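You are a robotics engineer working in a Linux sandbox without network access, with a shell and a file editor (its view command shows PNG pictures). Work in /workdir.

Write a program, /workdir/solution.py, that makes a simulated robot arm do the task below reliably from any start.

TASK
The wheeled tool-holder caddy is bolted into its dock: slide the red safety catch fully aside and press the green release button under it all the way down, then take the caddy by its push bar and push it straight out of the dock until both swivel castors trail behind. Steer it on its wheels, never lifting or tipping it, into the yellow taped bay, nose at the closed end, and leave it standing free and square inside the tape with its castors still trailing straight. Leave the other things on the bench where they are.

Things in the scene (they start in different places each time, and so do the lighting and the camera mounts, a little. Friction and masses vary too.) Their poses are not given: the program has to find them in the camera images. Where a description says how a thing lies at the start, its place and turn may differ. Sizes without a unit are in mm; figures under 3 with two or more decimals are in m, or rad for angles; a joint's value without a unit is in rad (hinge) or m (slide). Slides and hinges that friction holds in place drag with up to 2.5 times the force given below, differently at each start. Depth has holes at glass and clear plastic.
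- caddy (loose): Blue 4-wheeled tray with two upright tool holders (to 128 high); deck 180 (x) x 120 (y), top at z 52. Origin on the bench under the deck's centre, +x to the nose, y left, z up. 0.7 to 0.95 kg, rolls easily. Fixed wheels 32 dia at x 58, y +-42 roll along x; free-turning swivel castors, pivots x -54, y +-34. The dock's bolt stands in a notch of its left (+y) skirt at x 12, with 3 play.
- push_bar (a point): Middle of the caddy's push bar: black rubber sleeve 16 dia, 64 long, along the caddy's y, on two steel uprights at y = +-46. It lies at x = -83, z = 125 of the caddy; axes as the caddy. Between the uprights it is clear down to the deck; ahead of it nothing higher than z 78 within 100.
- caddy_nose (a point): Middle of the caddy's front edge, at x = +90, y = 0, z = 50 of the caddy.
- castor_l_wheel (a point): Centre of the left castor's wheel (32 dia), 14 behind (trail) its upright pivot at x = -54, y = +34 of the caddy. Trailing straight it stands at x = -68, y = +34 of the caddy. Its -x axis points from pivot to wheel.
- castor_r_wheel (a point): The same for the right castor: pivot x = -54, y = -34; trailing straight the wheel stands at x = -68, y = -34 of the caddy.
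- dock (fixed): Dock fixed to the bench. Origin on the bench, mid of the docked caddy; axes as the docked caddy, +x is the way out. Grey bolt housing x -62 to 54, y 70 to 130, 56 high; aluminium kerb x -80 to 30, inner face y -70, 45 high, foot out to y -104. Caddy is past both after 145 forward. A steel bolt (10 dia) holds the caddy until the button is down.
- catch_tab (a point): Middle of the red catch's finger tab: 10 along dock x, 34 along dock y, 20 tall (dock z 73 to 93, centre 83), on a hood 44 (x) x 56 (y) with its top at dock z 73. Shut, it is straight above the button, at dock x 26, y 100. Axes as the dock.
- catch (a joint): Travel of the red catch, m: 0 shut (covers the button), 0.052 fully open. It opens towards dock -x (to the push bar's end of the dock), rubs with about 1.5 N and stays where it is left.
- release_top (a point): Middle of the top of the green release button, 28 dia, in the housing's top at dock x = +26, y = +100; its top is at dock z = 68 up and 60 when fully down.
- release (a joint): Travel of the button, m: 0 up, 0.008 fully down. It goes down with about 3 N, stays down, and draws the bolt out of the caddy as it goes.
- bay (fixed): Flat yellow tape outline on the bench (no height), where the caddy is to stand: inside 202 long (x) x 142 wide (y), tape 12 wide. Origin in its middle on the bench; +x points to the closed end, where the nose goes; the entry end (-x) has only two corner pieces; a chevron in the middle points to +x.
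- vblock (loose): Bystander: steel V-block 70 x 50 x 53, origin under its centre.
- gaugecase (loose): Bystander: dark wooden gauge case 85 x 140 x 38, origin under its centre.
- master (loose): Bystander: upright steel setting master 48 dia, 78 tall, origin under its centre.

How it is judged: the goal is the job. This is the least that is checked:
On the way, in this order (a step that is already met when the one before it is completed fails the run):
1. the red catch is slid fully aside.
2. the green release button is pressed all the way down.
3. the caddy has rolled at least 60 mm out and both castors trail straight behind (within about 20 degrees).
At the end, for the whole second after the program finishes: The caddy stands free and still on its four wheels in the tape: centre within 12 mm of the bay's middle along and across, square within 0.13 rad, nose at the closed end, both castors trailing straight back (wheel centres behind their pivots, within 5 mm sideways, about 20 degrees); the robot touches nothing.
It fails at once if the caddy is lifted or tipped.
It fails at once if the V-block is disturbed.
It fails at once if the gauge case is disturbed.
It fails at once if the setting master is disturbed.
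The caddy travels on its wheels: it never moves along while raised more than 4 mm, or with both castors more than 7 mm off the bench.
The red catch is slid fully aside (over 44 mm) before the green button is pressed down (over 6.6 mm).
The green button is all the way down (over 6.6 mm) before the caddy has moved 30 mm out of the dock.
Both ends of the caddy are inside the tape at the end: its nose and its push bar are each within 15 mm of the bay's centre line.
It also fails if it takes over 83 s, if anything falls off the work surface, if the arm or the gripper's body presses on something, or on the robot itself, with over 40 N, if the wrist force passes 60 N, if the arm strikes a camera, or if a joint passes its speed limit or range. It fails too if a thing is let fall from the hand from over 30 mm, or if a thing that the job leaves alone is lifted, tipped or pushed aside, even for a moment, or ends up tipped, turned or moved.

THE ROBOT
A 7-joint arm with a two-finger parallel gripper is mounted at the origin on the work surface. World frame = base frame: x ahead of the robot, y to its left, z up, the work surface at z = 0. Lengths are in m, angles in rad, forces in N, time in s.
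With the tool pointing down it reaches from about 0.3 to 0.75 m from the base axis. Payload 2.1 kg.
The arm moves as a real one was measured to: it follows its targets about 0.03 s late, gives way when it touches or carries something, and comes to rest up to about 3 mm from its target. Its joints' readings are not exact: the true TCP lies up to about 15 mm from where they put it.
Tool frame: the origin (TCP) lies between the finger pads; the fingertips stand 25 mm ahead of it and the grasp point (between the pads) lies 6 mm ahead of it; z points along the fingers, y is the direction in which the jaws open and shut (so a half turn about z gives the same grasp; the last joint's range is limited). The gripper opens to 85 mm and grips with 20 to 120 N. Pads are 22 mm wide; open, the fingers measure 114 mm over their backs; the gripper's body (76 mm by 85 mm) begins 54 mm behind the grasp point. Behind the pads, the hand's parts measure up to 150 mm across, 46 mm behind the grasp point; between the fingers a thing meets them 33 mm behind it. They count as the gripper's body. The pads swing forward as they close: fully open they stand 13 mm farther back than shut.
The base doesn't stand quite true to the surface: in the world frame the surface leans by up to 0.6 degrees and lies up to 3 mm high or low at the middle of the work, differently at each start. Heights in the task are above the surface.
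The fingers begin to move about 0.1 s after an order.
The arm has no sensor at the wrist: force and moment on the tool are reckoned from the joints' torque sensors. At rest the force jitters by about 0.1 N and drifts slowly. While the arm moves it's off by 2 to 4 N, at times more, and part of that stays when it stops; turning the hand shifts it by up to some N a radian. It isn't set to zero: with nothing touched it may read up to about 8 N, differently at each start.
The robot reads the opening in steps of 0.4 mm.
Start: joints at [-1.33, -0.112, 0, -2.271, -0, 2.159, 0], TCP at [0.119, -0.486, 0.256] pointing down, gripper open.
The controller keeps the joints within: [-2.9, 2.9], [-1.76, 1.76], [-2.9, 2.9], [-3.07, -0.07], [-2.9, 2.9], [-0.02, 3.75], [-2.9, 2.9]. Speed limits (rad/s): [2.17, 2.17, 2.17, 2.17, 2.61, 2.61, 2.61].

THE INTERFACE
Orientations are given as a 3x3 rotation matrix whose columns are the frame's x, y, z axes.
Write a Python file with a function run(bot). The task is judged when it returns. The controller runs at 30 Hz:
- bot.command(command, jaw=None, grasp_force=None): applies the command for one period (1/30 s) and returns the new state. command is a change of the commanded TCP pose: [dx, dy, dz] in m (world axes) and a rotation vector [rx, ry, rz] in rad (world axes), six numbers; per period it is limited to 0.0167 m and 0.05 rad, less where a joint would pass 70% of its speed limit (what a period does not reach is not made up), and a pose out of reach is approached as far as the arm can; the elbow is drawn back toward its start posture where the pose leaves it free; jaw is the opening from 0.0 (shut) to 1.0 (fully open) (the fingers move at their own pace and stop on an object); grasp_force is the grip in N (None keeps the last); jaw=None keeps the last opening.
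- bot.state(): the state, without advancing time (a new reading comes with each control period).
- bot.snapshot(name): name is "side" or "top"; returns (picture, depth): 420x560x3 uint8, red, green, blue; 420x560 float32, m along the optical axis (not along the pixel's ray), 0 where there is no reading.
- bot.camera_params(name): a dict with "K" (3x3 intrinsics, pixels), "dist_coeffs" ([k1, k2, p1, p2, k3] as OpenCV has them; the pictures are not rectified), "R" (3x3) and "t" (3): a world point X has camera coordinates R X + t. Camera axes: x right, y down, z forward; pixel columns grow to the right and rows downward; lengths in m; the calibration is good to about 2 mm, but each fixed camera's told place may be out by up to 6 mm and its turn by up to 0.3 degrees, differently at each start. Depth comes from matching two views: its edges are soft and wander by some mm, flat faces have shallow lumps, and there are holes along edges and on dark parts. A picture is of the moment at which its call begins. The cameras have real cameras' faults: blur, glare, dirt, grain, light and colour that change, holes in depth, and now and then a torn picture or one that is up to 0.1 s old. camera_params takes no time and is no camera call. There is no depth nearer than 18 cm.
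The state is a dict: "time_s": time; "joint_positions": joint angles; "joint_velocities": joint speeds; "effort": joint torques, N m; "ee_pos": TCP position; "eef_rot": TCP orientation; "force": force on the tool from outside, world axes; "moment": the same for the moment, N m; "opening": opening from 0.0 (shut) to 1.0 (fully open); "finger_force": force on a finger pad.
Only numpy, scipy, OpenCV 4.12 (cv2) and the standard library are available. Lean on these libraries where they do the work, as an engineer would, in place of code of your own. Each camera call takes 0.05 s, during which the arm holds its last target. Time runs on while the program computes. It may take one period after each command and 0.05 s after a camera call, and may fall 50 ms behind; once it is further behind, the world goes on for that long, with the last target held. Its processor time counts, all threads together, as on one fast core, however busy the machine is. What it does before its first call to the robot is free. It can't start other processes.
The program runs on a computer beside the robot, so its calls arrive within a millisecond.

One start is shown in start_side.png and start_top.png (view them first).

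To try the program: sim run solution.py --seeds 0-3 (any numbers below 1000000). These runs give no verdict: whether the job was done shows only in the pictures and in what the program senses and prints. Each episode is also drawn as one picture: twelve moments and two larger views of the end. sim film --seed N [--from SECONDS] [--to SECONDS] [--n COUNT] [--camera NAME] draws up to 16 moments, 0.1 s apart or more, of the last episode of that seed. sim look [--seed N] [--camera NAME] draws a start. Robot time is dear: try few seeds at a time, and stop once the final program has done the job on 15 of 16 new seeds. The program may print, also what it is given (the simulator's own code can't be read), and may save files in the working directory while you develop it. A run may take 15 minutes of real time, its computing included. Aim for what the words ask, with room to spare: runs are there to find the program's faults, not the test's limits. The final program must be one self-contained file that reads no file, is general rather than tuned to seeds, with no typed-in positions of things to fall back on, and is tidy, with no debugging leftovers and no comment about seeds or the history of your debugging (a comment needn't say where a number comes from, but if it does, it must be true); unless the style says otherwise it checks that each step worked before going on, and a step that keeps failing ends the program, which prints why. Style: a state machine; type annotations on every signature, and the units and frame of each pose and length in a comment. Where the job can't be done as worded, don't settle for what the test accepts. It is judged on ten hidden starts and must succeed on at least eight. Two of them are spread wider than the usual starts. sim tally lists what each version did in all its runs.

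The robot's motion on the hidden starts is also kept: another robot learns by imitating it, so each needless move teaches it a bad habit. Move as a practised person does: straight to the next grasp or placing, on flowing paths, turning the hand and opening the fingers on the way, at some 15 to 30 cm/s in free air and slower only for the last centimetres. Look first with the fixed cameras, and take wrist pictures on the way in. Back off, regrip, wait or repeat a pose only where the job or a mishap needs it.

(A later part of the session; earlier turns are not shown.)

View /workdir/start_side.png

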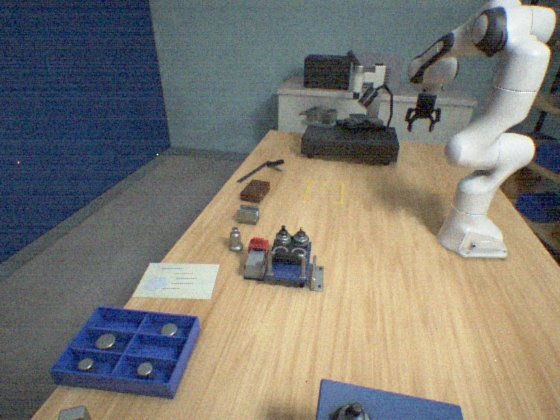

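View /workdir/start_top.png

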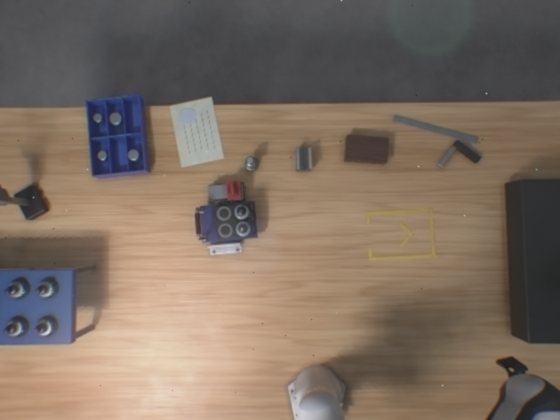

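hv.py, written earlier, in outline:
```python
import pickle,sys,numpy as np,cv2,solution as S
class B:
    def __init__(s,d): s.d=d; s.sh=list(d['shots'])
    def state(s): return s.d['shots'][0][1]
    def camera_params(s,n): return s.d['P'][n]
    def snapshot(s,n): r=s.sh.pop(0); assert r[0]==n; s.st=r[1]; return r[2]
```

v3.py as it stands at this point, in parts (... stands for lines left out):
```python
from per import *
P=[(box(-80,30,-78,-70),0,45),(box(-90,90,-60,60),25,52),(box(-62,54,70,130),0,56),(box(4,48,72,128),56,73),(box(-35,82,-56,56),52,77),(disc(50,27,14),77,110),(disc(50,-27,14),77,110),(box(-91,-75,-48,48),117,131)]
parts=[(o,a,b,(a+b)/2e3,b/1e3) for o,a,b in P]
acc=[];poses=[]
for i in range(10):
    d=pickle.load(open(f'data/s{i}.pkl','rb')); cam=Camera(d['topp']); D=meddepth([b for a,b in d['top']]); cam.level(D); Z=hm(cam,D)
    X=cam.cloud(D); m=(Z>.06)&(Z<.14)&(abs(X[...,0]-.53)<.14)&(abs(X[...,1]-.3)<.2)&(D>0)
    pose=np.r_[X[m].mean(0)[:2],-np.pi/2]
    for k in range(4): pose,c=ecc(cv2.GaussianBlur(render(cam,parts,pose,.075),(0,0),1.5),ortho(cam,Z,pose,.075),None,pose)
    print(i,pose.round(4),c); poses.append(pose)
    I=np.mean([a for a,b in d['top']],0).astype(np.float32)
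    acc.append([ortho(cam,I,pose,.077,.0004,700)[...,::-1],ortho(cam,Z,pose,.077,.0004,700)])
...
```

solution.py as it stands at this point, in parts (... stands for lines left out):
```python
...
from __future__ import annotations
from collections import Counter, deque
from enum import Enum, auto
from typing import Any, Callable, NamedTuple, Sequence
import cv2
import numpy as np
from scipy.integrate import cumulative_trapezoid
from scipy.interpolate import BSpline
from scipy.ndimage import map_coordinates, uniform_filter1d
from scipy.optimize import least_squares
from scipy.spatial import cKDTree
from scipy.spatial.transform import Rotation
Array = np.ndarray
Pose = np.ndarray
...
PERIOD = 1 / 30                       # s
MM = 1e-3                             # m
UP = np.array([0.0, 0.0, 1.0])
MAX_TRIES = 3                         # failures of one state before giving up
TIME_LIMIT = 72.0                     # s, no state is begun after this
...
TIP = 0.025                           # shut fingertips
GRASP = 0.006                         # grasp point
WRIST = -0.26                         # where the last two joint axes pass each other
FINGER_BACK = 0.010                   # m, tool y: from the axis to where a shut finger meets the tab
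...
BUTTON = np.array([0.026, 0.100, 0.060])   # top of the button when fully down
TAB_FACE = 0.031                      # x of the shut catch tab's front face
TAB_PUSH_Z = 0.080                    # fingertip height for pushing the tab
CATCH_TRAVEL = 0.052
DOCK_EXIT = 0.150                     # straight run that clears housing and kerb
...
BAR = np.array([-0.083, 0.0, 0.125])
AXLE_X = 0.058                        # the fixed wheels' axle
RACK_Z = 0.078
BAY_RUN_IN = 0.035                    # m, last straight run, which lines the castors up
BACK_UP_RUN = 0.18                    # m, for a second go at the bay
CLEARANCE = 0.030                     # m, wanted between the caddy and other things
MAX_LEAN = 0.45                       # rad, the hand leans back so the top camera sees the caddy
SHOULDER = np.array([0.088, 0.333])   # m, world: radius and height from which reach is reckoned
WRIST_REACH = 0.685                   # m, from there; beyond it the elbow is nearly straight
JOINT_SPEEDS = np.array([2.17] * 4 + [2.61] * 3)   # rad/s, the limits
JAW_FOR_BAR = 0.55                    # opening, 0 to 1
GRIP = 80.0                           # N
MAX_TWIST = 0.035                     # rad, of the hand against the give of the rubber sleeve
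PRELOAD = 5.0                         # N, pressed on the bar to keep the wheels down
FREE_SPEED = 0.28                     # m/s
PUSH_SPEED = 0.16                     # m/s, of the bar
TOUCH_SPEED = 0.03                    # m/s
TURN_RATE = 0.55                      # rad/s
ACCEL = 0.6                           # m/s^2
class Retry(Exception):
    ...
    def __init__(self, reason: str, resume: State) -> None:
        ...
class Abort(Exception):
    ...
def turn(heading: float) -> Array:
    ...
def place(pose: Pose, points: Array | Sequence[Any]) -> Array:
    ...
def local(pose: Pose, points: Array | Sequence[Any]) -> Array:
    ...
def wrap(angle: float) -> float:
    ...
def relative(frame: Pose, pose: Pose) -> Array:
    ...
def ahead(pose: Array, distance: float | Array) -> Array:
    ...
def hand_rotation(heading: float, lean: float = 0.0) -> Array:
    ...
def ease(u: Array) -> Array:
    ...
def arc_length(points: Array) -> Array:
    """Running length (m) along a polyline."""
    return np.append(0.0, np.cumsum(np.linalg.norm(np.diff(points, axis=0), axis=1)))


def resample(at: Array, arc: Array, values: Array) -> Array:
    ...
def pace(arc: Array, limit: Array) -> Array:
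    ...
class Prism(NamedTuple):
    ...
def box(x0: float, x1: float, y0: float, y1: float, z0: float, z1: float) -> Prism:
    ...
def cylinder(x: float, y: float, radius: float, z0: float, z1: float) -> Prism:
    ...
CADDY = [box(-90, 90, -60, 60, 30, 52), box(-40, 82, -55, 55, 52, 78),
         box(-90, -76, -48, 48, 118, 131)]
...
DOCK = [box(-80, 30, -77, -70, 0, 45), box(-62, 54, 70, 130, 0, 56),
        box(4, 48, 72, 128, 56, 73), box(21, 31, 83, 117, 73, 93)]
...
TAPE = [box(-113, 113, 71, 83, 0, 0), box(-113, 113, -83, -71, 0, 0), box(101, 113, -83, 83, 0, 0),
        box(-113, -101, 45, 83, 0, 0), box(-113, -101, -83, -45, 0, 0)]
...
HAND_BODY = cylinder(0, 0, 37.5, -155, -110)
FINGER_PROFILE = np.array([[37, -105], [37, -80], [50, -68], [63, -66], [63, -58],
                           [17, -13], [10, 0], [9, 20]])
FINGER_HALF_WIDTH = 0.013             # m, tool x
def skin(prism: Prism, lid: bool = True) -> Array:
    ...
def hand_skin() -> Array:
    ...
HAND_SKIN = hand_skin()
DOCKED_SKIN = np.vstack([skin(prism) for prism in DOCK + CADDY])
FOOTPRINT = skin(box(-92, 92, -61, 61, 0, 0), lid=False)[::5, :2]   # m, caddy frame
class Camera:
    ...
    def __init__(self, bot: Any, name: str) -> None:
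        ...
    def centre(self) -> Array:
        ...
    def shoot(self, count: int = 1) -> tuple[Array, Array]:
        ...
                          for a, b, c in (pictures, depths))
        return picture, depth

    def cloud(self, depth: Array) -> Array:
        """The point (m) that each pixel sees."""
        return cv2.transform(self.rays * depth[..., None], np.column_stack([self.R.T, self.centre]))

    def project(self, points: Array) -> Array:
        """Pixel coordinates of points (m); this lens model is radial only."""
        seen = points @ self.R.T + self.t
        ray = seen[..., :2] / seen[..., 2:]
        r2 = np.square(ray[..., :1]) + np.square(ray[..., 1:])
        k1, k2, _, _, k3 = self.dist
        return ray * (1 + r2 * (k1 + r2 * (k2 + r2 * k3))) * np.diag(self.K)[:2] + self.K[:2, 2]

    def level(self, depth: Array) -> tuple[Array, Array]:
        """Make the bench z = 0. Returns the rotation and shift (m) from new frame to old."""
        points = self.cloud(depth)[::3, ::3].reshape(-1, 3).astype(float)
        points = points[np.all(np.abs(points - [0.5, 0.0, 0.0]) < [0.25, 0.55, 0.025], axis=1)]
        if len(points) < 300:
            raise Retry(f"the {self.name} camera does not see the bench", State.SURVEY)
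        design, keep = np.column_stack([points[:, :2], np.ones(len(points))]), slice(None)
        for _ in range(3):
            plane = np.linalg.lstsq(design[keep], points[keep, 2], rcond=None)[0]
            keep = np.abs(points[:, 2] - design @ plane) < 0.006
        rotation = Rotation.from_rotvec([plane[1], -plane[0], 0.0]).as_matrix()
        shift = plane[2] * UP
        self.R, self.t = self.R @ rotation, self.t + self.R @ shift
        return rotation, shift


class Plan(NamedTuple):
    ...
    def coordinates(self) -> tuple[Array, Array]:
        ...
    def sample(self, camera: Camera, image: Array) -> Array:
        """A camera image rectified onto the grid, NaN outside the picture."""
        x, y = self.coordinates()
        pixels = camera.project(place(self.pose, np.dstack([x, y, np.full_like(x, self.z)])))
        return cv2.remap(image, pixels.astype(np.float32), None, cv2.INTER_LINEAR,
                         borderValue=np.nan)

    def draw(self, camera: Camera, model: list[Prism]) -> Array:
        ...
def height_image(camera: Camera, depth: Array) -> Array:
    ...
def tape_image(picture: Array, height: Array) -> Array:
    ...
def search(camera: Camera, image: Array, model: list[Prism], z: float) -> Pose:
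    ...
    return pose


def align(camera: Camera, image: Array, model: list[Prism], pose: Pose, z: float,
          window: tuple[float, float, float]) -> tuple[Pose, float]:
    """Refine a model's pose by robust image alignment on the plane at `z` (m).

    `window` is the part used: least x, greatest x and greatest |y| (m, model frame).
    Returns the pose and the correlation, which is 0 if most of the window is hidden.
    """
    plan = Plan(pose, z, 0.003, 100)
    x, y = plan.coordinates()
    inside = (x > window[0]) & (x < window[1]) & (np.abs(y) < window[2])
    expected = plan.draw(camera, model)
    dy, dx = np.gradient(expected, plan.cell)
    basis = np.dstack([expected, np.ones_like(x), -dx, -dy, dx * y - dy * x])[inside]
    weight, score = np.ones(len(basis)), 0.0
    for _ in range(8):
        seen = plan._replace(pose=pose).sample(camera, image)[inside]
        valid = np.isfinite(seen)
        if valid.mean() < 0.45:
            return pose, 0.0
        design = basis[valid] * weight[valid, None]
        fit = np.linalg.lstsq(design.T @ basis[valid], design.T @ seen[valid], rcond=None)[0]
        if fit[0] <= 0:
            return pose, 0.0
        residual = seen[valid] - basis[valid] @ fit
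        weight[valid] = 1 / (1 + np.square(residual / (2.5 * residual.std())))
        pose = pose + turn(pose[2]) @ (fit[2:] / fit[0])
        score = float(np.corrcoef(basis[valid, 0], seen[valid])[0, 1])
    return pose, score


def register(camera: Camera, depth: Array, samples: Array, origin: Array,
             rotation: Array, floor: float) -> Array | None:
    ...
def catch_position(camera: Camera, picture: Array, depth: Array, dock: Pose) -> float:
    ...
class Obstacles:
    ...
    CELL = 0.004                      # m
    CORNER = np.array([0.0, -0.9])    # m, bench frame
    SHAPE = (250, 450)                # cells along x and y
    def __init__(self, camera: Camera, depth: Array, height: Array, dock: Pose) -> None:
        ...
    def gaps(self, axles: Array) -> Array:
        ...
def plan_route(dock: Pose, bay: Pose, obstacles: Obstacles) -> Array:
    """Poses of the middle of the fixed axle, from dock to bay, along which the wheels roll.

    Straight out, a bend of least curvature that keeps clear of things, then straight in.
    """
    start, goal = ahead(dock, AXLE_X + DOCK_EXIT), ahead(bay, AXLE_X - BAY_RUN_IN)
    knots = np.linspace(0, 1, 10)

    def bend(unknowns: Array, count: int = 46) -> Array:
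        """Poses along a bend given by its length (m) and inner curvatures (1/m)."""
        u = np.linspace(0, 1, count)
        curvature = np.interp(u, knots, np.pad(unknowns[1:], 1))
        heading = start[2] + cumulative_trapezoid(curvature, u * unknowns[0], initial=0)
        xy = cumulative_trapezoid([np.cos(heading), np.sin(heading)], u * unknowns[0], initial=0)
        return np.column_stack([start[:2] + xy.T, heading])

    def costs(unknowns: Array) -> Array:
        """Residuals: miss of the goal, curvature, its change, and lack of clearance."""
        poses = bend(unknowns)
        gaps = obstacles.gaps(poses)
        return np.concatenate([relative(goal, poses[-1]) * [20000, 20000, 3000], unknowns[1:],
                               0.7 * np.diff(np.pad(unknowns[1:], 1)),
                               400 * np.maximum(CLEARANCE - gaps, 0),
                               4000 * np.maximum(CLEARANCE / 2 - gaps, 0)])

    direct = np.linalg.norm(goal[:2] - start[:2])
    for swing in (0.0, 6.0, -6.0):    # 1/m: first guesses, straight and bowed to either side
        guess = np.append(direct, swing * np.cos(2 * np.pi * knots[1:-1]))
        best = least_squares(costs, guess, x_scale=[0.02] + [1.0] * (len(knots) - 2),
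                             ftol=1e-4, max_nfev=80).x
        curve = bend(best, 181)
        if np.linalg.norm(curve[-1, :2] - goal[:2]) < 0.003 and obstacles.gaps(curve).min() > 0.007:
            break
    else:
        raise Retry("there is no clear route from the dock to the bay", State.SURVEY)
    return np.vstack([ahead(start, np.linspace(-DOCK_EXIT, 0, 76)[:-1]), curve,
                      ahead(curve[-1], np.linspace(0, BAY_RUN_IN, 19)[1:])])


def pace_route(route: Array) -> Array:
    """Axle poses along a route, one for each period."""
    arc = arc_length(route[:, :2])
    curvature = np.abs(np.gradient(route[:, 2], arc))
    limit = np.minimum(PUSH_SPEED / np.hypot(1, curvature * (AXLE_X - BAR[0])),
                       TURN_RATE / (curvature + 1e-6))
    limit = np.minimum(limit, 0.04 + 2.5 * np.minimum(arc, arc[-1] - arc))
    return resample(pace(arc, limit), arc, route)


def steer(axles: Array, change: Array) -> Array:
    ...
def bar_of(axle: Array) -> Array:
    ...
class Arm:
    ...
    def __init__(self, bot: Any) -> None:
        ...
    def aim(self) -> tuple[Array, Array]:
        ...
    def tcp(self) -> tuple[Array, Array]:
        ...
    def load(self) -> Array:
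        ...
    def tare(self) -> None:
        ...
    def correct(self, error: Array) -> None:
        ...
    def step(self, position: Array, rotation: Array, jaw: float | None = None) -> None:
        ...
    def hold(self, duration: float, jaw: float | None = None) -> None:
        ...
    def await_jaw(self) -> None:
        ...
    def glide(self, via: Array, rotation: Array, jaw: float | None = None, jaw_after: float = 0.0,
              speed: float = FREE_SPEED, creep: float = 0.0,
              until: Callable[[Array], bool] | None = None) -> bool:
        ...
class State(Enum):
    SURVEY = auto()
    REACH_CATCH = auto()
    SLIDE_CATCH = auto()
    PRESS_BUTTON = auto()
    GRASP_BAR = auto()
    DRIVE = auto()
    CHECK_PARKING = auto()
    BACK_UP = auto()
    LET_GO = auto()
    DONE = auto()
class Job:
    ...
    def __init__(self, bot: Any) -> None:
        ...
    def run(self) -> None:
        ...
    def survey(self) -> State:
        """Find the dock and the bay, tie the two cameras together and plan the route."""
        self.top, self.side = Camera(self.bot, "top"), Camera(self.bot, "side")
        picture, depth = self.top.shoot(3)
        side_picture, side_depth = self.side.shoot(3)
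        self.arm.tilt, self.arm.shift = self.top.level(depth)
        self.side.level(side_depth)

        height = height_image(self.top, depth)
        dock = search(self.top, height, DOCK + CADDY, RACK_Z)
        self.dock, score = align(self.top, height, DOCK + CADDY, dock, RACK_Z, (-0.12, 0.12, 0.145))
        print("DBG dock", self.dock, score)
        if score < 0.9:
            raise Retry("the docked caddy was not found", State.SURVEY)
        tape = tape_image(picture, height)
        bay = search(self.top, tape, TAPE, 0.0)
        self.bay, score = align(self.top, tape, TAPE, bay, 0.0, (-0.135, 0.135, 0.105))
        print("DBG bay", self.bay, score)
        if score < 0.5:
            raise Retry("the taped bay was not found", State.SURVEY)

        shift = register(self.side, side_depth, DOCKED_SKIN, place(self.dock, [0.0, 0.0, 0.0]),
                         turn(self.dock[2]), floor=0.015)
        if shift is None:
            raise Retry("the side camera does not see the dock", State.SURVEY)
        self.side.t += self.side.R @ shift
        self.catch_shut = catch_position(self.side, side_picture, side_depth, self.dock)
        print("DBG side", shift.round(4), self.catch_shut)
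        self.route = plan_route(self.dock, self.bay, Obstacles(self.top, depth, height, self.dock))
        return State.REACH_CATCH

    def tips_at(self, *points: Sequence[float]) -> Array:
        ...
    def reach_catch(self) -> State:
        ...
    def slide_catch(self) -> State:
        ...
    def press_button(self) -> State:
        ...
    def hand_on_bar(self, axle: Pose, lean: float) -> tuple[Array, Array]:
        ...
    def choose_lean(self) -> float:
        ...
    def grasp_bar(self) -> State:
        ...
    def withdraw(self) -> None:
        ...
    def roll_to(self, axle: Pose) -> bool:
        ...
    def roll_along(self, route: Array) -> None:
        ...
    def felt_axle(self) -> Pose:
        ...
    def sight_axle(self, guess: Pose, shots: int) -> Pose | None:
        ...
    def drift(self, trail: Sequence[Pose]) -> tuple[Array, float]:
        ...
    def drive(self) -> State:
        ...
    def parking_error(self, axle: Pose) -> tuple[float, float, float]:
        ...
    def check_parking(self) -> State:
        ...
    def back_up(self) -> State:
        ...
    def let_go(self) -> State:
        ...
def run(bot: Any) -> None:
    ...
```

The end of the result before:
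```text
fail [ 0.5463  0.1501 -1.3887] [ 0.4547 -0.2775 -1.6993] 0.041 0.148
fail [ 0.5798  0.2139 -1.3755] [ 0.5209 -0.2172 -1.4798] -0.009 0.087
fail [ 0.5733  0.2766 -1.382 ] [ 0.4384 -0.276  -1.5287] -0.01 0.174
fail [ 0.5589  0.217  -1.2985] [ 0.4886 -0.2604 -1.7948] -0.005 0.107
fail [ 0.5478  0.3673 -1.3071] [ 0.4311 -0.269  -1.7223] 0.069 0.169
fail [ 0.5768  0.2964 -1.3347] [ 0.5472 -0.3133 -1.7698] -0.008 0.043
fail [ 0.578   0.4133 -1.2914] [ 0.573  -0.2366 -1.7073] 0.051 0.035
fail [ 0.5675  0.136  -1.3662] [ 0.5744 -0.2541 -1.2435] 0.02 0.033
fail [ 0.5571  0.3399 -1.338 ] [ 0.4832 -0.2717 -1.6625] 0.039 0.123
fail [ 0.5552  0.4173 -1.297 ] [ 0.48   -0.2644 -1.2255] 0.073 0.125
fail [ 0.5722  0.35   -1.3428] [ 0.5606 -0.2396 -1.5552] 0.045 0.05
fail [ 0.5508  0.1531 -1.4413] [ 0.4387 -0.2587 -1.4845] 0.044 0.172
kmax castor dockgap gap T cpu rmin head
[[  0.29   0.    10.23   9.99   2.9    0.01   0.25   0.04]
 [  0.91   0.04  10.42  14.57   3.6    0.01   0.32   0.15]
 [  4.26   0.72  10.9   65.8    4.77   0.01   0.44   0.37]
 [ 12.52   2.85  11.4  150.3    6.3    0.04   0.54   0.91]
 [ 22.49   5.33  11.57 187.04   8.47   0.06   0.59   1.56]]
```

```bash
cd /workdir; cat > t3.py <<'E'
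from hv import *
import io,contextlib
with contextlib.redirect_stdout(io.StringIO()): d,b,j=load(4)
I,D=B(d).snapshot('top')[:2]; D=np.where(D>0,D,np.nan); ob=S.Obstacles(j.top,D,S.height_image(j.top,D),j.dock)
C=[([0.5463,0.1501,-1.3887],[0.4547,-0.2775,-1.6993]),([0.5478,0.3673,-1.3071],[0.4311,-0.269,-1.7223]),([0.5571,0.3399,-1.338],[0.4832,-0.2717,-1.6625]),([0.5552,0.4173,-1.297],[0.48,-0.2644,-1.2255]),([0.5722,0.35,-1.3428],[0.5606,-0.2396,-1.5552]),([0.5508,0.1531,-1.4413],[0.4387,-0.2587,-1.4845])]
ims=[]
for dock,bay in C:
    dock,bay=np.array(dock),np.array(bay); last=[]
    g=ob.gaps
    def gg(a):
        if len(a)==181: last.append(a)
        return g(a)
    ob.gaps=gg
    try: S.plan_route(dock,bay,ob)
    except S.Retry: pass
    ob.gaps=g; print([g(a).min().round(4) for a in last])
    im=cv2.resize(((ob.distance>0)*255).astype(np.uint8),None,fx=3,fy=3,interpolation=0)
    for p in last[0][::12] if last else []:
        c=S.place(S.ahead(p,-S.AXLE_X),[[-.09,-.06,0],[.09,-.06,0],[.09,.06,0],[-.09,.06,0]])[:,:2]
        cv2.polylines(im,[((c-ob.CORNER)/ob.CELL*3+1)[:,::-1].astype(np.int32)],True,100)
    ims.append(im[220:660,330:1080][::-1,::-1])
cv2.imwrite('o.png',np.vstack([np.hstack(ims[k:k+2]) for k in (0,2,4)]))
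E
python3 t3.py
```

View /workdir/o.png

```text
[np.float64(0.0005), np.float64(0.0005), np.float64(-0.0056)]
[np.float64(-0.0282), np.float64(-0.0282), np.float64(0.006)]
[np.float64(-0.0076), np.float64(-0.0281), np.float64(-0.0079)]
[np.float64(-0.028), np.float64(-0.0275), np.float64(-0.0029)]
[np.float64(-0.0095), np.float64(-0.028), np.float64(-0.0094)]
[np.float64(0.0076)]
```

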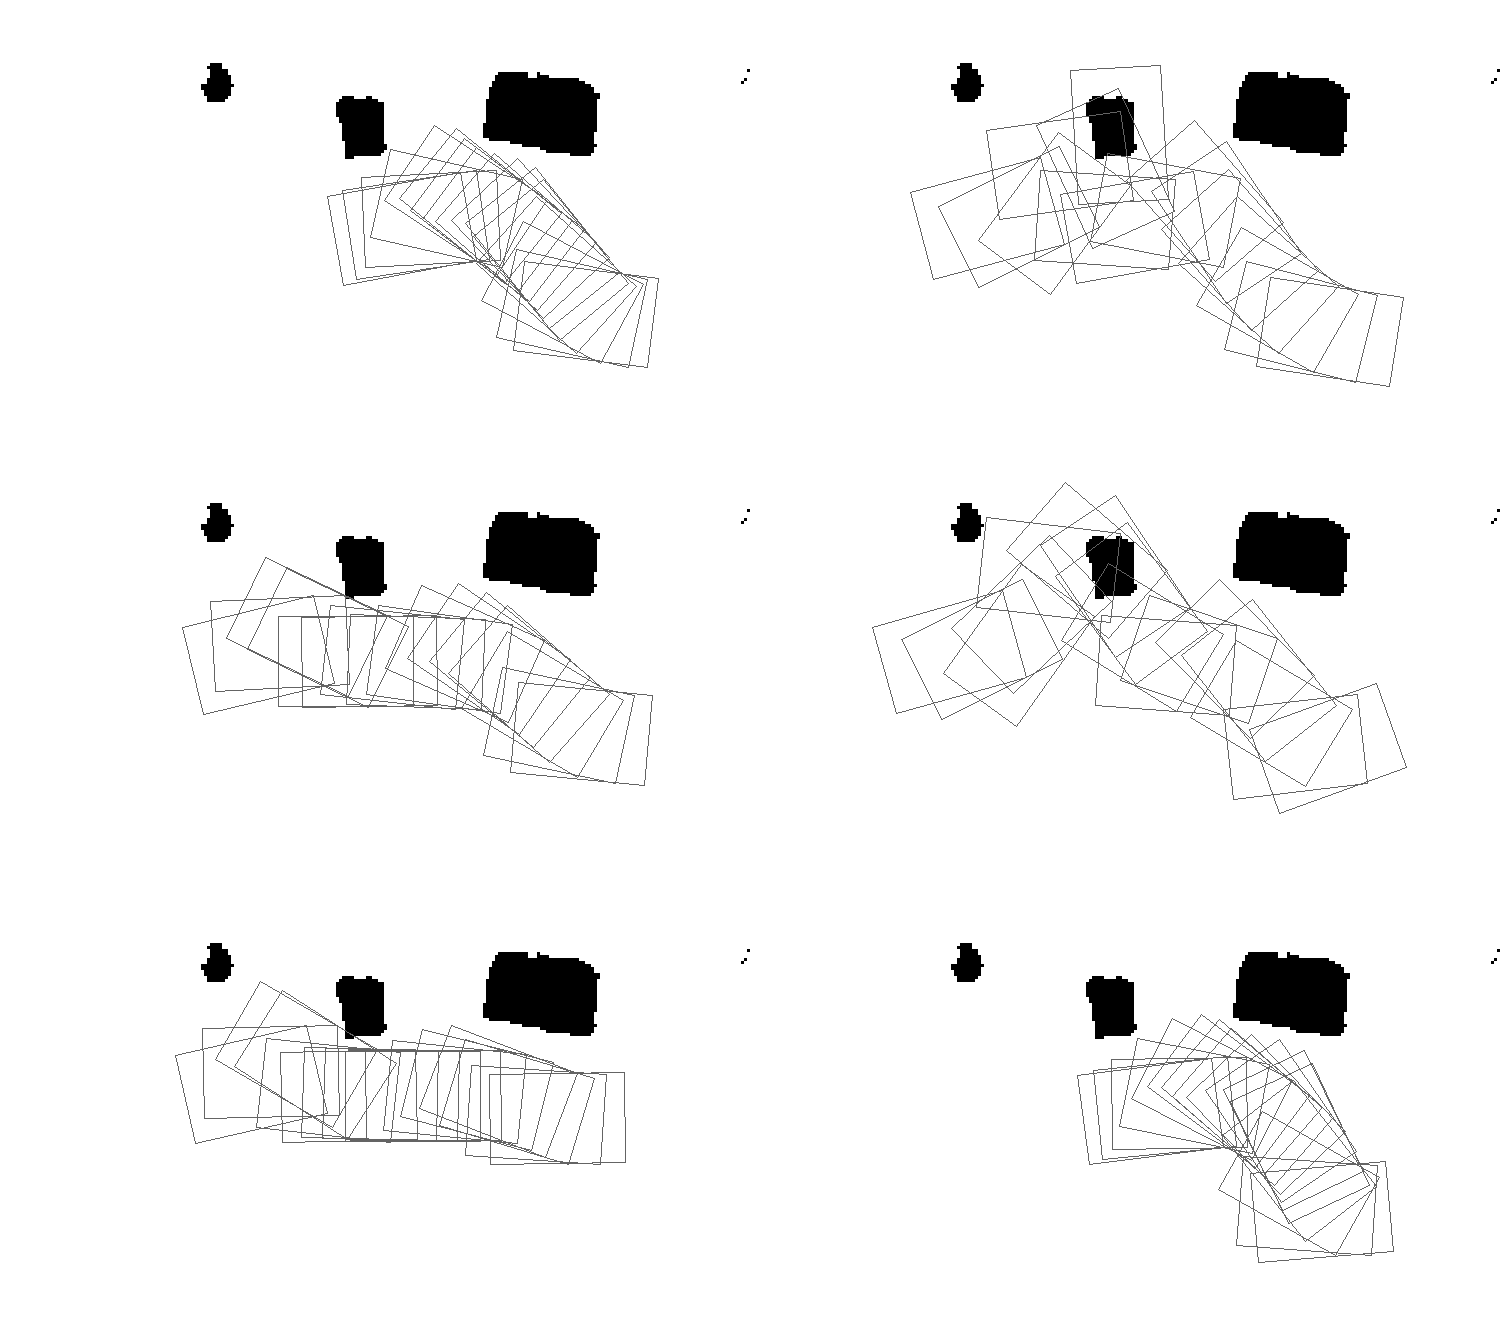

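```bash
cd /workdir; python3 - <<'E'
s=open('solution.py').read()
def between(a,b,new):
    global s
    i=s.index(a); k=s.index(b,i); s=s[:i]+new+s[k:]
s=s.replace("knots = np.linspace(0, 1, 10)","knots = np.linspace(0, 1, 13)").replace("count: int = 46","count: int = 61")
between("    def costs(","    return np.vstack([ahead(start",'''    def costs(unknowns: Array, caution: float) -> Array:
        """Residuals: miss of the goal, curvature, its change, and lack of clearance."""
        poses = bend(unknowns)
        gaps = obstacles.gaps(poses)
        return np.concatenate([relative(goal, poses[-1]) * [10000, 10000, 2000], unknowns[1:],
                               np.diff(np.pad(unknowns[1:], 1)),
                               caution * 400 * np.maximum(CLEARANCE - gaps, 0),
                               caution * 3000 * np.maximum(CLEARANCE / 2 - gaps, 0)])

    best = np.append(np.linalg.norm(goal[:2] - start[:2]), np.zeros(len(knots) - 2))
    for caution in (0.0, 0.05, 0.25, 1.0):     # obstacles come in by degrees, against local minima
        best = least_squares(costs, best, args=(caution,), ftol=1e-4, max_nfev=50,
                             x_scale=[0.02] + [1.0] * (len(knots) - 2)).x
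    curve = bend(best, 181)
    if np.linalg.norm(curve[-1, :2] - goal[:2]) > 0.003 or obstacles.gaps(curve).min() < 0.007:
        raise Retry("there is no clear route from the dock to the bay", State.SURVEY)
''')
open('solution.py','w').write(s)
E
python3 t2.py | tail -n +7; python3 t3.py; grep -v 'print("DBG' solution.py > clean.py; cp solution.py dbg.py; cp clean.py solution.py; python3 -m pyflakes solution.py; awk 'length>100' solution.py; sed -n '/^class Arm/,$p' solution.py
```

```text
fail [ 0.5463  0.1501 -1.3887] [ 0.4547 -0.2775 -1.6993] 0.041 0.148
fail [ 0.5798  0.2139 -1.3755] [ 0.5209 -0.2172 -1.4798] -0.009 0.087
fail [ 0.5733  0.2766 -1.382 ] [ 0.4384 -0.276  -1.5287] -0.01 0.174
fail [ 0.5589  0.217  -1.2985] [ 0.4886 -0.2604 -1.7948] -0.005 0.107
fail [ 0.5768  0.2964 -1.3347] [ 0.5472 -0.3133 -1.7698] -0.008 0.043
fail [ 0.578   0.4133 -1.2914] [ 0.573  -0.2366 -1.7073] 0.051 0.035
fail [ 0.5675  0.136  -1.3662] [ 0.5744 -0.2541 -1.2435] 0.02 0.033
fail [ 0.5571  0.3399 -1.338 ] [ 0.4832 -0.2717 -1.6625] 0.039 0.123
fail [ 0.5722  0.35   -1.3428] [ 0.5606 -0.2396 -1.5552] 0.045 0.05
fail [ 0.5508  0.1531 -1.4413] [ 0.4387 -0.2587 -1.4845] 0.044 0.172
kmax castor dockgap gap T cpu rmin head
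[[  0.28   0.01  10.23  10.44   2.9    0.02   0.25   0.04]
 [  0.9    0.05  10.43  14.39   3.58   0.03   0.32   0.15]
 [  4.29   0.79  10.9   65.53   4.77   0.03   0.44   0.38]
 [ 12.05   3.01  11.4  150.27   6.24   0.06   0.54   0.9 ]
 [ 22.36   5.58  11.58 187.06   8.43   0.11   0.59   1.54]]
[np.float64(-0.006)]
[np.float64(0.0104)]
[np.float64(-0.002)]
[np.float64(0.0139)]
[np.float64(-0.007)]
[np.float64(0.0038)]
FINGER_BACK = 0.010                   # m, tool y: from the axis to where a shut finger meets the tab
            for corners, value in ((np.vstack([low, high]), (bottom + top) / 2), (high, top or 1.0)):
    """Axle poses bent smoothly, still rolling, so that `change` (bench frame) is added to the last."""
        curvature = np.linalg.norm(np.gradient(np.gradient(points, arc, axis=0), arc, axis=0), axis=1)
        """Open the fingers and draw the hand back along them, leaning it out of the camera's way."""
            self.axle = np.append(seen[:2] + self.trim[:2], self.axle[2] + wrap(seen[2] - self.axle[2]))
class Arm:
    """The arm, commanded in the bench frame: world = tilt @ bench + shift (m)."""

    def __init__(self, bot: Any) -> None:
        self.bot = bot
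        self.state = bot.state()
        self.target = np.array(self.state["ee_pos"])          # m, world
        self.target_rotation = np.array(self.state["eef_rot"])  # world
        self.tilt, self.shift = np.eye(3), np.zeros(3)
        self.forces = deque([self.state["force"]], maxlen=3)  # N, world
        self.unloaded = np.array(self.state["force"])         # N, world

    def aim(self) -> tuple[Array, Array]:
        """Commanded TCP position (m) and orientation, bench frame."""
        return (self.target - self.shift) @ self.tilt, self.tilt.T @ self.target_rotation

    def tcp(self) -> tuple[Array, Array]:
        """Measured TCP position (m) and orientation, bench frame."""
        return (self.state["ee_pos"] - self.shift) @ self.tilt, self.tilt.T @ self.state["eef_rot"]

    def load(self) -> Array:
        """Force on the hand (N, world) since `tare`, without the spikes of first contact."""
        return np.median(self.forces, axis=0) - self.unloaded

    def tare(self) -> None:
        """Zero the force reading; the hand must be touching nothing."""
        self.unloaded = np.median(self.forces, axis=0)

    def correct(self, error: Array) -> None:
        """Take note that the TCP really lies `error` (m, bench frame) from where `tcp` says."""
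        self.shift = self.shift - self.tilt @ error

    def step(self, position: Array, rotation: Array, jaw: float | None = None) -> None:
        """Command a TCP position (m) and orientation (bench frame) for one period."""
        position, rotation = self.tilt @ position + self.shift, self.tilt @ rotation
        spin = Rotation.from_matrix(rotation @ self.target_rotation.T).as_rotvec()
        self.state = self.bot.command(np.append(position - self.target, spin), jaw, GRIP)
        self.target, self.target_rotation = position, rotation
        self.forces.append(self.state["force"])
        if np.linalg.norm(self.state["ee_pos"] - position) > 0.04:
            raise Abort("the arm does not follow its commands")

    def hold(self, duration: float, jaw: float | None = None) -> None:
        """Stay in place for `duration` (s)."""
        for _ in range(round(duration / PERIOD)):
            self.step(*self.aim(), jaw)

    def await_jaw(self) -> None:
        """Wait until the fingers, which must be on their way, have stopped."""
        for _ in range(40):
            before = self.state["opening"]
            self.hold(PERIOD)
            if abs(self.state["opening"] - before) < 0.006:
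                break

    def glide(self, via: Array, rotation: Array, jaw: float | None = None, jaw_after: float = 0.0,
              speed: float = FREE_SPEED, creep: float = 0.0,
              until: Callable[[Array], bool] | None = None) -> bool:
        """Move the TCP along the spline whose control points (m, bench frame) are `via`.

        The hand turns to `rotation` on the way, and the fingers go to `jaw` after `jaw_after`
        (m). The last `creep` (m) is slow. The move ends early, returning True, once `until`
        accepts the load (N, world).
        """
        start, start_rotation = self.aim()
        control = np.vstack([start, via])
        degree = min(3, len(control) - 1)
        knots = np.pad(np.linspace(0, 1, len(control) - degree + 1), degree, mode="edge")
        points = BSpline(knots, control, degree)(np.linspace(0, 1, 240))
        arc = arc_length(points)
        spin = Rotation.from_matrix(rotation @ start_rotation.T).as_rotvec()
        turning = 0.9 * arc[-1]       # m within which the hand turns
        speed = min(speed, turning / (1.8 * np.linalg.norm(spin) + 1e-6))
        curvature = np.linalg.norm(np.gradient(np.gradient(points, arc, axis=0), arc, axis=0), axis=1)
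        limit = np.minimum(speed, np.sqrt(1.5 * ACCEL / (curvature + 1e-6)))
        limit[arc > arc[-1] - creep] = TOUCH_SPEED
        reached, beat, tempo = pace(arc, limit), 0.0, 1.0
        while beat < len(reached) - 1:
            strain = np.max(np.abs(self.state["joint_velocities"]) / JOINT_SPEEDS)
            tempo = np.clip(tempo + 0.5 - strain, 0.3, 1.0)    # ease off before a joint saturates
            beat += tempo
            length = np.interp([beat], np.arange(len(reached)), reached)
            turned = Rotation.from_rotvec(ease(length / turning) * spin).as_matrix()
            self.step(resample(length, arc, points)[0], turned @ start_rotation,
                      jaw if length[0] >= jaw_after else None)
            load = self.load()
            if until is not None and until(load):
                return True
            if np.linalg.norm(load) > 35.0:
                raise Abort("the hand ran into something")
        return False


# ---------------------------------------------------------------- state machine

class State(Enum):
    SURVEY = auto()
    REACH_CATCH = auto()
    SLIDE_CATCH = auto()
    PRESS_BUTTON = auto()
    GRASP_BAR = auto()
    DRIVE = auto()
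    CHECK_PARKING = auto()
    BACK_UP = auto()
    LET_GO = auto()
    DONE = auto()


class Job:
    """One method for each state; it checks its result and returns the next state."""

    top: Camera
    side: Camera
    dock: Pose
    bay: Pose
    route: Array                      # axle poses, bench frame
    catch_shut: float                 # m, dock frame: x of the shut catch's rear end

    def __init__(self, bot: Any) -> None:
        self.bot = bot
        self.arm = Arm(bot)
        self.lean = 0.0               # rad, of the hand on the bar
        self.sink = 0.0               # m, how far below the bar's height the hand is aimed
        self.trim = np.zeros(3)       # m, m, 0, bench frame: the bar as felt less the bar as seen
        self.axle = np.zeros(3)       # commanded pose of the axle
        self.twist = 0.0              # rad, of the hand about the bar's middle
        self.docked = True

    def run(self) -> None:
        """Step through the states until the job is done or a step keeps failing."""
        handlers = {
            State.SURVEY: self.survey, State.REACH_CATCH: self.reach_catch,
            State.SLIDE_CATCH: self.slide_catch, State.PRESS_BUTTON: self.press_button,
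            State.GRASP_BAR: self.grasp_bar, State.DRIVE: self.drive,
            State.CHECK_PARKING: self.check_parking, State.BACK_UP: self.back_up,
            State.LET_GO: self.let_go,
        }
        state, failures = State.SURVEY, Counter()
        try:
            while state is not State.DONE:
                if self.arm.state["time_s"] > TIME_LIMIT:
                    raise Abort("out of time")
                try:
                    state = handlers[state]()
                except Retry as fault:
                    failures[state] += 1
                    if failures[state] >= MAX_TRIES:
                        raise Abort(f"{fault} ({MAX_TRIES} tries)") from fault
                    print(f"{state.name}: {fault}; trying again")
                    state = fault.resume
        except Abort as fault:
            print(f"Stopped in {state.name}: {fault}")

    def survey(self) -> State:
        """Find the dock and the bay, tie the two cameras together and plan the route."""
        self.top, self.side = Camera(self.bot, "top"), Camera(self.bot, "side")
        picture, depth = self.top.shoot(3)
        side_picture, side_depth = self.side.shoot(3)
        self.arm.tilt, self.arm.shift = self.top.level(depth)
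        self.side.level(side_depth)

        height = height_image(self.top, depth)
        dock = search(self.top, height, DOCK + CADDY, RACK_Z)
        self.dock, score = align(self.top, height, DOCK + CADDY, dock, RACK_Z, (-0.12, 0.12, 0.145))
        if score < 0.9:
            raise Retry("the docked caddy was not found", State.SURVEY)
        tape = tape_image(picture, height)
        bay = search(self.top, tape, TAPE, 0.0)
        self.bay, score = align(self.top, tape, TAPE, bay, 0.0, (-0.135, 0.135, 0.105))
        if score < 0.5:
            raise Retry("the taped bay was not found", State.SURVEY)

        shift = register(self.side, side_depth, DOCKED_SKIN, place(self.dock, [0.0, 0.0, 0.0]),
                         turn(self.dock[2]), floor=0.015)
        if shift is None:
            raise Retry("the side camera does not see the dock", State.SURVEY)
        self.side.t += self.side.R @ shift
        self.catch_shut = catch_position(self.side, side_picture, side_depth, self.dock)
        self.route = plan_route(self.dock, self.bay, Obstacles(self.top, depth, height, self.dock))
        return State.REACH_CATCH

    def tips_at(self, *points: Sequence[float]) -> Array:
        """TCP positions (m, bench frame) that put the upright fingertips at dock-frame points."""
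        return place(self.dock, points) + TIP * UP

    def reach_catch(self) -> State:
        """Bring the shut fingers before the catch, and see where the hand really is."""
        x, y, z = TAB_FACE + 0.05, BUTTON[1], TAB_PUSH_Z + 0.04        # m, dock frame
        here = local(self.dock, self.arm.aim()[0] - TIP * UP)
        via = [x + 0.08, y, z + 0.06] if here[2] > z + 0.03 else [here[0] + 0.01, y, z + 0.01]
        self.arm.glide(self.tips_at(via, [x, y, z]), hand_rotation(self.dock[2]), jaw=0.0)
        self.arm.hold(2 * PERIOD)
        error = register(self.side, self.side.shoot(3)[1], HAND_SKIN, *self.arm.tcp(), floor=0.1)
        if error is None:
            raise Retry("the side camera does not see the hand", State.REACH_CATCH)
        self.arm.correct(error)
        self.arm.tare()
        return State.SLIDE_CATCH

    def slide_catch(self) -> State:
        """Push the tab with the back of a finger until the catch meets its stop."""
        forward = turn(self.dock[2])[:, 0]
        touch, y, z = TAB_FACE + FINGER_BACK, BUTTON[1], TAB_PUSH_Z    # m, dock frame
        via = self.tips_at([touch + 0.03, y, z], [touch + 0.015, y, z], [touch, y, z],
                           [touch - CATCH_TRAVEL - 0.020, y, z])
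        stopped = self.arm.glide(via, hand_rotation(self.dock[2]), speed=0.10, creep=0.024,
                                 until=lambda load: load @ forward > 10.0)
        felt = touch - local(self.dock, self.arm.tcp()[0])[0]
        seen = self.catch_shut - catch_position(self.side, *self.side.shoot(), self.dock)
        if not stopped or (felt if np.isnan(seen) else seen) < CATCH_TRAVEL - 0.006:
            raise Retry("the catch is not fully open", State.REACH_CATCH)
        return State.PRESS_BUTTON

    def press_button(self) -> State:
        """Press the button with the shut fingertips until it bottoms out."""
        x, y, z = BUTTON                                               # m, dock frame
        via = self.tips_at([x - 0.008, y, z + 0.026], [x, y, z + 0.024], [x, y, z + 0.012],
                           [x, y, z - 0.016])
        stopped = self.arm.glide(via, hand_rotation(self.dock[2]), speed=0.12, creep=0.029,
                                 until=lambda load: load[2] > 12.0)
        excess = self.arm.tcp()[0][2] - TIP - z
        if not stopped or abs(excess) > 0.0055:
            raise Retry("the button did not go down to its stop", State.REACH_CATCH)
        self.arm.correct(-excess * UP)
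        self.axle = self.route[0]
        return State.GRASP_BAR

    def hand_on_bar(self, axle: Pose, lean: float) -> tuple[Array, Array]:
        """TCP position (m) and orientation (bench frame) that hold the bar at this axle pose."""
        rotation = hand_rotation(axle[2] + self.twist, lean)
        bar = np.append(bar_of(axle)[:2], BAR[2] - self.sink)
        return bar - GRASP * rotation[:, 2], rotation

    def choose_lean(self) -> float:
        """The greatest lean (rad) that is within reach all along the route."""
        for lean in np.linspace(MAX_LEAN, 0.0, 10):
            wrists = np.array([position + (WRIST - 0.04) * rotation[:, 2] for position, rotation
                               in (self.hand_on_bar(axle, lean) for axle in self.route[::15])])
            radius = np.hypot(wrists[:, 0], wrists[:, 1])
            if np.hypot(radius - SHOULDER[0], wrists[:, 2] - SHOULDER[1]).max() < WRIST_REACH:
                return lean
        return 0.0

    def grasp_bar(self) -> State:
        """Arc over to the push bar, opening the fingers on the way, and grip it."""
        self.sink = self.twist = 0.0
        self.lean = self.choose_lean()
        position, rotation = self.hand_on_bar(self.axle, self.lean)
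        here, back = self.arm.aim()[0], -rotation[:, 2]
        via = [position + 0.085 * back, position + 0.045 * back, position]
        if self.docked:
            via.insert(0, np.append(here[:2], position[2] + 0.055))
        self.arm.glide(np.array(via), rotation, jaw=JAW_FOR_BAR, jaw_after=0.04, creep=0.003)
        self.arm.hold(0.2, jaw=0.0)
        self.arm.tare()
        self.arm.await_jaw()
        if not 0.10 < self.arm.state["opening"] < 0.26:
            self.withdraw()
            raise Retry("the bar is not between the fingers", State.GRASP_BAR)
        return State.DRIVE if self.docked else State.CHECK_PARKING

    def withdraw(self) -> None:
        """Open the fingers and draw the hand back along them, leaning it out of the camera's way."""
        self.arm.hold(0.3, jaw=JAW_FOR_BAR)
        position, rotation = self.arm.aim()
        lean = self.lean if self.docked else MAX_LEAN
        after = hand_rotation(self.axle[2], lean)
        self.arm.glide(np.array([position - 0.04 * rotation[:, 2], position - 0.08 * after[:, 2]]),
                       after)

    def roll_to(self, axle: Pose) -> bool:
        """Move the caddy for one period, bearing lightly on the bar. False if it is blocked."""
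        load = self.arm.load()
        self.sink += np.clip((PRELOAD - load[2]) * 0.001, -0.012, 0.012) * PERIOD
        if abs(self.sink) > 0.02 or self.arm.state["opening"] < 0.08:
            raise Abort("the hand has lost the bar")
        self.axle = axle
        self.arm.step(*self.hand_on_bar(axle, self.lean))
        return np.linalg.norm(load[:2]) < 18.0

    def roll_along(self, route: Array) -> None:
        """Move the caddy along axle poses (bench frame), from rest to rest."""
        if not all(self.roll_to(axle) for axle in pace_route(route)):
            raise Abort("the caddy is blocked")

    def felt_axle(self) -> Pose:
        """Pose of the axle according to the joint readings."""
        position, rotation = self.arm.tcp()
        bar = position + GRASP * rotation[:, 2]
        heading = np.arctan2(-rotation[0, 0], rotation[1, 0]) - self.twist
        return ahead(np.append(bar[:2], heading), AXLE_X - BAR[0])

    def sight_axle(self, guess: Pose, shots: int) -> Pose | None:
        """Pose of the axle in the top camera, near `guess`; None if the arm hides the caddy."""
        height = height_image(self.top, self.top.shoot(shots)[1])
        caddy, score = align(self.top, height, CADDY, ahead(guess, -AXLE_X), RACK_Z,
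                             (-0.03, 0.11, 0.08))
        axle = ahead(caddy, AXLE_X)
        near = np.all(np.abs(relative(guess, axle)) < [0.035, 0.035, 0.2])
        return axle if score > 0.93 and near else None

    def drift(self, trail: Sequence[Pose]) -> tuple[Array, float]:
        """From a picture on the move: the change to `trim`, and the caddy's skew (rad).

        The picture may be a few periods old, so it is compared with the nearest of the felt
        axle poses in `trail`, and not used along the direction of travel.
        """
        felt = bar_of(np.array(trail) - self.trim)
        seen = self.sight_axle(trail[-1] - self.trim, 1)
        if seen is None:
            return np.zeros(3), 0.0
        misses = np.array([relative(bar, bar_of(seen)) for bar in felt])
        match = np.argmin(np.abs(misses[:, 0]))
        return -misses[match, 1] * turn(felt[match, 2])[:, 1], misses[match, 2]

    def drive(self) -> State:
        """Wheel the caddy along the route, steering by the top camera on the way."""
        offset = self.axle - self.route[0]
        axles = steer(pace_route(self.route) + offset, self.trim - offset)
        arc = arc_length(axles[:, :2])
        looks = np.searchsorted(arc, [arc[-1] - 0.26, arc[-1] - 0.14])
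        trail: deque[Pose] = deque(maxlen=4)
        twist = 0.0
        for tick in range(len(axles)):
            self.twist += np.clip(twist - self.twist, -0.002, 0.002)
            if not self.roll_to(axles[tick]):
                if not self.docked or arc[tick] > 0.04:
                    raise Abort("the caddy is blocked")
                for axle in axles[tick::-1]:
                    self.roll_to(axle)
                self.withdraw()
                raise Retry("the bolt still holds the caddy", State.REACH_CATCH)
            trail.append(self.felt_axle())
            if tick in looks:
                change, skew = self.drift(trail)
                axles[tick:] = steer(axles[tick:], change)
                self.trim = self.trim + change
                if tick == looks[-1]:
                    twist = np.clip(-0.8 * skew, -MAX_TWIST, MAX_TWIST)
        self.docked = False
        return State.CHECK_PARKING

    def parking_error(self, axle: Pose) -> tuple[float, float, float]:
        """Caddy against bay: error along (m), the worse end's across (m), and the turn (rad)."""
        along, across, skew = relative(self.bay, ahead(axle, -AXLE_X))
        return along, abs(across) + 0.09 * abs(skew), abs(skew)

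    def check_parking(self) -> State:
        """Before letting go, see that the caddy stands square in the middle of the bay."""
        felt = self.felt_axle()
        seen = self.sight_axle(felt - self.trim, 3)
        if seen is None:
            return State.LET_GO       # hidden by the hand: it is checked once the hand is away
        self.trim = np.append((bar_of(felt) - bar_of(seen))[:2], 0.0)
        along, across, skew = self.parking_error(seen)
        if across > 0.011 or skew > 0.09 or along > 0.012:
            raise Retry("the caddy is not square in the bay", State.BACK_UP)
        if abs(along) > 0.006:
            self.roll_along(ahead(self.axle, np.linspace(0, -along, 10)))
        return State.LET_GO

    def back_up(self) -> State:
        """Pull the caddy back along the end of its route, for a fresh run into the bay."""
        arc = arc_length(self.route[:, :2])
        self.route = self.route[arc >= arc[-1] - BACK_UP_RUN]
        self.roll_along(self.route[::-1] + self.axle - self.route[-1])
        return State.DRIVE

    def let_go(self) -> State:
        """Leave the caddy standing, and see that it has stayed in place."""
        self.withdraw()
        for _ in range(MAX_TRIES):
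            seen = self.sight_axle(ahead(self.bay, AXLE_X), 3)
            if seen is not None:
                break
        else:
            raise Abort("the caddy cannot be seen in the bay")
        along, across, skew = self.parking_error(seen)
        if abs(along) > 0.009 or across > 0.012 or skew > 0.11:
            self.axle = np.append(seen[:2] + self.trim[:2], self.axle[2] + wrap(seen[2] - self.axle[2]))
            raise Retry("the caddy stands off its place", State.GRASP_BAR)
        along, across, skew = relative(self.bay, ahead(seen, -AXLE_X))
        print(f"Parked: {along / MM:+.1f} mm along, {across / MM:+.1f} mm across, {skew:+.3f} rad")
        return State.DONE


def run(bot: Any) -> None:
    """Do the job."""
    Job(bot).run()
```

```bash
cd /workdir; python3 - <<'E'
s=open('solution.py').read()
def rep(a,b):
    global s
    assert s.count(a)==1,a
    s=s.replace(a,b)
def between(a,b,new):
    global s
    i=s.index(a); k=s.index(b,i); s=s[:i]+new+s[k:]
between("    def project(","    def level(","")
between("        x, y = self.coordinates()\n        pixels","    def draw(","""        axes = camera.R @ turn(self.pose[2])[:, :2] * self.cell
        corner = place(self.pose, [(1 - self.size) / 2 * self.cell] * 2 + [self.z])
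        cell_to_ray = np.column_stack([axes, camera.R @ corner + camera.t])
        maps = cv2.initUndistortRectifyMap(camera.K, camera.dist, np.linalg.inv(cell_to_ray),
                                           np.eye(3), (self.size,) * 2, cv2.CV_32FC1)
        return cv2.remap(image, *maps, cv2.INTER_LINEAR, borderValue=np.nan)

""")
rep('''    """Running length (m) along a polyline."""
    return np.append(0.0, np.cumsum(np.linalg.norm(np.diff(points, axis=0), axis=1)))''','''    """Running length (m) along a polyline, strictly increasing."""
    return np.append(0.0, np.cumsum(np.linalg.norm(np.diff(points, axis=0), axis=1) + 1e-9))''')
rep("""        self.bay, score = align(self.top, tape, TAPE, bay, 0.0, (-0.135, 0.135, 0.105))
""","""        self.bay, score = max((align(self.top, tape, TAPE, pose, 0.0, (-0.135, 0.135, 0.105))
                               for pose in (bay, bay + [0.0, 0.0, np.pi])), key=lambda fit: fit[1])
""")
rep("    SLIDE_CATCH = auto()","    LOCATE_HAND = auto()\n    SLIDE_CATCH = auto()")
between("            State.SURVEY: self.survey","        }","""            State.SURVEY: self.survey,
            State.REACH_CATCH: self.reach_catch,
            State.LOCATE_HAND: self.locate_hand,
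            State.SLIDE_CATCH: self.slide_catch,
            State.PRESS_BUTTON: self.press_button,
            State.GRASP_BAR: self.grasp_bar,
            State.DRIVE: self.drive,
            State.CHECK_PARKING: self.check_parking,
            State.BACK_UP: self.back_up,
            State.LET_GO: self.let_go,
""")
rep("Bring the shut fingers before the catch, and see where the hand really is.","Bring the shut fingers before the catch, high enough for any error of the arm.")
rep("""jaw=0.0)
        self.arm.hold(2 * PERIOD)
""",'''jaw=0.0)
        return State.LOCATE_HAND

    def locate_hand(self) -> State:
        """See in the side camera where the hand really is, and correct the arm by it."""
        self.arm.hold(2 * PERIOD)
''')
rep('see the hand", State.REACH_CATCH','see the hand", State.LOCATE_HAND')
rep("""        via = [position + 0.085 * back, position + 0.045 * back, position]
        if self.docked:
            via.insert(0, np.append(here[:2], position[2] + 0.055))
""","""        via = [position + 0.045 * back, position]
        if self.docked:               # first straight up from the button, over the catch
            via = [np.append(here[:2], position[2] + 0.055), position + 0.085 * back, *via]
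""")
rep("m, tool y: from the axis to where a shut finger meets the tab","m, tool y: from the axis to the back of a shut fingertip")
rep("""            for corners, value in ((np.vstack([low, high]), (bottom + top) / 2), (high, top or 1.0)):""","""            walls, lid = (np.vstack([low, high]), (bottom + top) / 2), (high, top or 1.0)
            for corners, value in (walls, lid):""")
rep("Axle poses bent smoothly, still rolling, so that `change` (bench frame) is added to the last.","Axle poses bent smoothly, still rolling, to end `change` (m, m, rad, bench frame) away.")
rep("""        curvature = np.linalg.norm(np.gradient(np.gradient(points, arc, axis=0), arc, axis=0), axis=1)""","""        tangent = np.gradient(points, arc, axis=0)
        curvature = np.linalg.norm(np.gradient(tangent, arc, axis=0), axis=1)""")
rep("Open the fingers and draw the hand back along them, leaning it out of the camera's way.","Open the fingers and draw the hand back along them, out of the camera's way.")
rep("""            self.axle = np.append(seen[:2] + self.trim[:2], self.axle[2] + wrap(seen[2] - self.axle[2]))""","""            self.axle = np.append(seen[:2] + self.trim[:2],
                                  self.axle[2] + wrap(seen[2] - self.axle[2]))""")
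rep("        twist = 0.0\n","        twist = 0.0                   # rad, what `self.twist` is eased towards\n")
rep('''    """One method for each state; it checks its result and returns the next state."""''','''    """One method for each state: it returns the next state, or raises Retry or Abort."""''')
rep("class State(Enum):\n",'class State(Enum):\n    """The steps of the job, in order; BACK_UP is only for a parking that went wrong."""\n')
rep('''    `window` is the part''','''    `window` is the part''')
rep("""    """+'"""'+"Axle poses along a route, one for each period."+'"""',"""    """+'"""'+"Axle poses (bench frame) along a route, one for each period."+'"""')
open('solution.py','w').write(s)
E
cat > t4.py <<'E'
import pickle,numpy as np,solution as S
np.set_printoptions(suppress=True,precision=4)
class B:
    def __init__(s,d): s.d=d; s.k=0
    def state(s): return s.d['st']
    def camera_params(s,n): return s.d[n+'p']
    def snapshot(s,n): s.k+=1; return s.d[n][s.k%len(s.d[n])]
al=S.align; sc=[]
def al2(*a): r=al(*a); sc.append(round(r[1],2)); return r
S.align=al2
for i in range(10):
    j=S.Job(B(pickle.load(open(f'data/s{i}.pkl','rb')))); sc.clear(); j.survey(); print(j.dock,j.bay,sc,j.choose_lean())
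E
python3 t4.py; awk 'length>100' solution.py; grep -c DBG solution.py; sim run solution.py --seeds 100-107
```

```text
[ 0.555   0.2507 -1.7078] [ 0.5276 -0.2216 -1.8201] [0.98, 0.82, 0.7] 0.45
[ 0.495   0.2351 -1.4279] [ 0.5212 -0.2865 -1.5513] [0.98, 0.82, 0.7] 0.45
[ 0.4363  0.1729 -1.5448] [ 0.5432 -0.2919 -1.5637] [0.98, 0.86, 0.74] 0.45
[ 0.4133  0.3713 -1.6969] [ 0.504  -0.2472 -1.7432] [0.98, 0.78, 0.68] 0.45
[ 0.468   0.3946 -1.6999] [ 0.5521 -0.2542 -1.5861] [0.98, 0.8, 0.7] 0.35
[ 0.5654  0.1908 -1.6466] [ 0.4727 -0.2149 -1.7049] [0.98, 0.83, 0.72] 0.45
[ 0.5158  0.2326 -1.5973] [ 0.5374 -0.291  -1.3891] [0.99, 0.82, 0.69] 0.45
[ 0.5018  0.2501 -1.6341] [ 0.5492 -0.2619 -1.6759] [0.98, 0.83, 0.71] 0.45
[ 0.4169  0.2281 -1.4806] [ 0.4806 -0.2612 -1.6905] [0.98, 0.81, 0.69] 0.45
[ 0.4982  0.304  -1.4824] [ 0.4785 -0.2601 -1.7908] [0.98, 0.8, 0.68] 0.45
0
seed 100: ran (16.23 s, 0.17 s of it while the program computed)
  peaks (forces smoothed over 0.04 s; joint_speed as a share of its limit): {'wrist_N': 16.52, 'joint_speed': 0.34}
  printed:
    Parked: +1.9 mm along, -0.9 mm across, -0.015 rad
seed 101: ran (16.97 s, 0.13 s of it while the program computed)
  peaks (forces smoothed over 0.04 s; joint_speed as a share of its limit): {'wrist_N': 16.21, 'joint_speed': 0.39}
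  printed:
    Parked: -1.0 mm along, -2.0 mm across, +0.000 rad
seed 102: ran (18.16 s, 0.16 s of it while the program computed)
  peaks (forces smoothed over 0.04 s; joint_speed as a share of its limit): {'wrist_N': 14.8, 'joint_speed': 0.44}
  printed:
    Parked: +3.7 mm along, +0.9 mm across, -0.006 rad
seed 103: ran (16.74 s, 0.14 s of it while the program computed)
  peaks (forces smoothed over 0.04 s; joint_speed as a share of its limit): {'wrist_N': 13.77, 'joint_speed': 0.35}
  printed:
    Parked: +1.1 mm along, -1.0 mm across, -0.026 rad
seed 104: ran (17.14 s, 0.11 s of it while the program computed)
  peaks (forces smoothed over 0.04 s; joint_speed as a share of its limit): {'wrist_N': 14.95, 'joint_speed': 0.55}
  printed:
    Parked: -3.4 mm along, +3.6 mm across, -0.022 rad
seed 105: ran (17.27 s, 0.11 s of it while the program computed)
  peaks (forces smoothed over 0.04 s; joint_speed as a share of its limit): {'wrist_N': 14.79, 'joint_speed': 0.46}
  printed:
    Parked: +1.5 mm along, -1.0 mm across, -0.031 rad
seed 106: ran (17.7 s, 0.1 s of it while the program computed)
  peaks (forces smoothed over 0.04 s; joint_speed as a share of its limit): {'wrist_N': 16.32, 'joint_speed': 0.5}
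  printed:
    Parked: -2.1 mm along, +5.8 mm across, +0.029 rad
seed 107: ran (16.17 s, 0.13 s of it while the program computed)
  peaks (forces smoothed over 0.04 s; joint_speed as a share of its limit): {'wrist_N': 12.31, 'joint_speed': 0.38}
  printed:
    Parked: +1.5 mm along, +3.0 mm across, -0.059 rad
seed 100 drawn, picture: /workdir/pics/film_32_100.png
seed 101 drawn, picture: /workdir/pics/film_32_101.png
seed 102 drawn, picture: /workdir/pics/film_32_102.png
seed 103 drawn, picture: /workdir/pics/film_32_103.png
seed 104 drawn, picture: /workdir/pics/film_32_104.png
seed 105 drawn, picture: /workdir/pics/film_32_105.png
seed 106 drawn, picture: /workdir/pics/film_32_106.png
seed 107 drawn, picture: /workdir/pics/film_32_107.png
8 run
```

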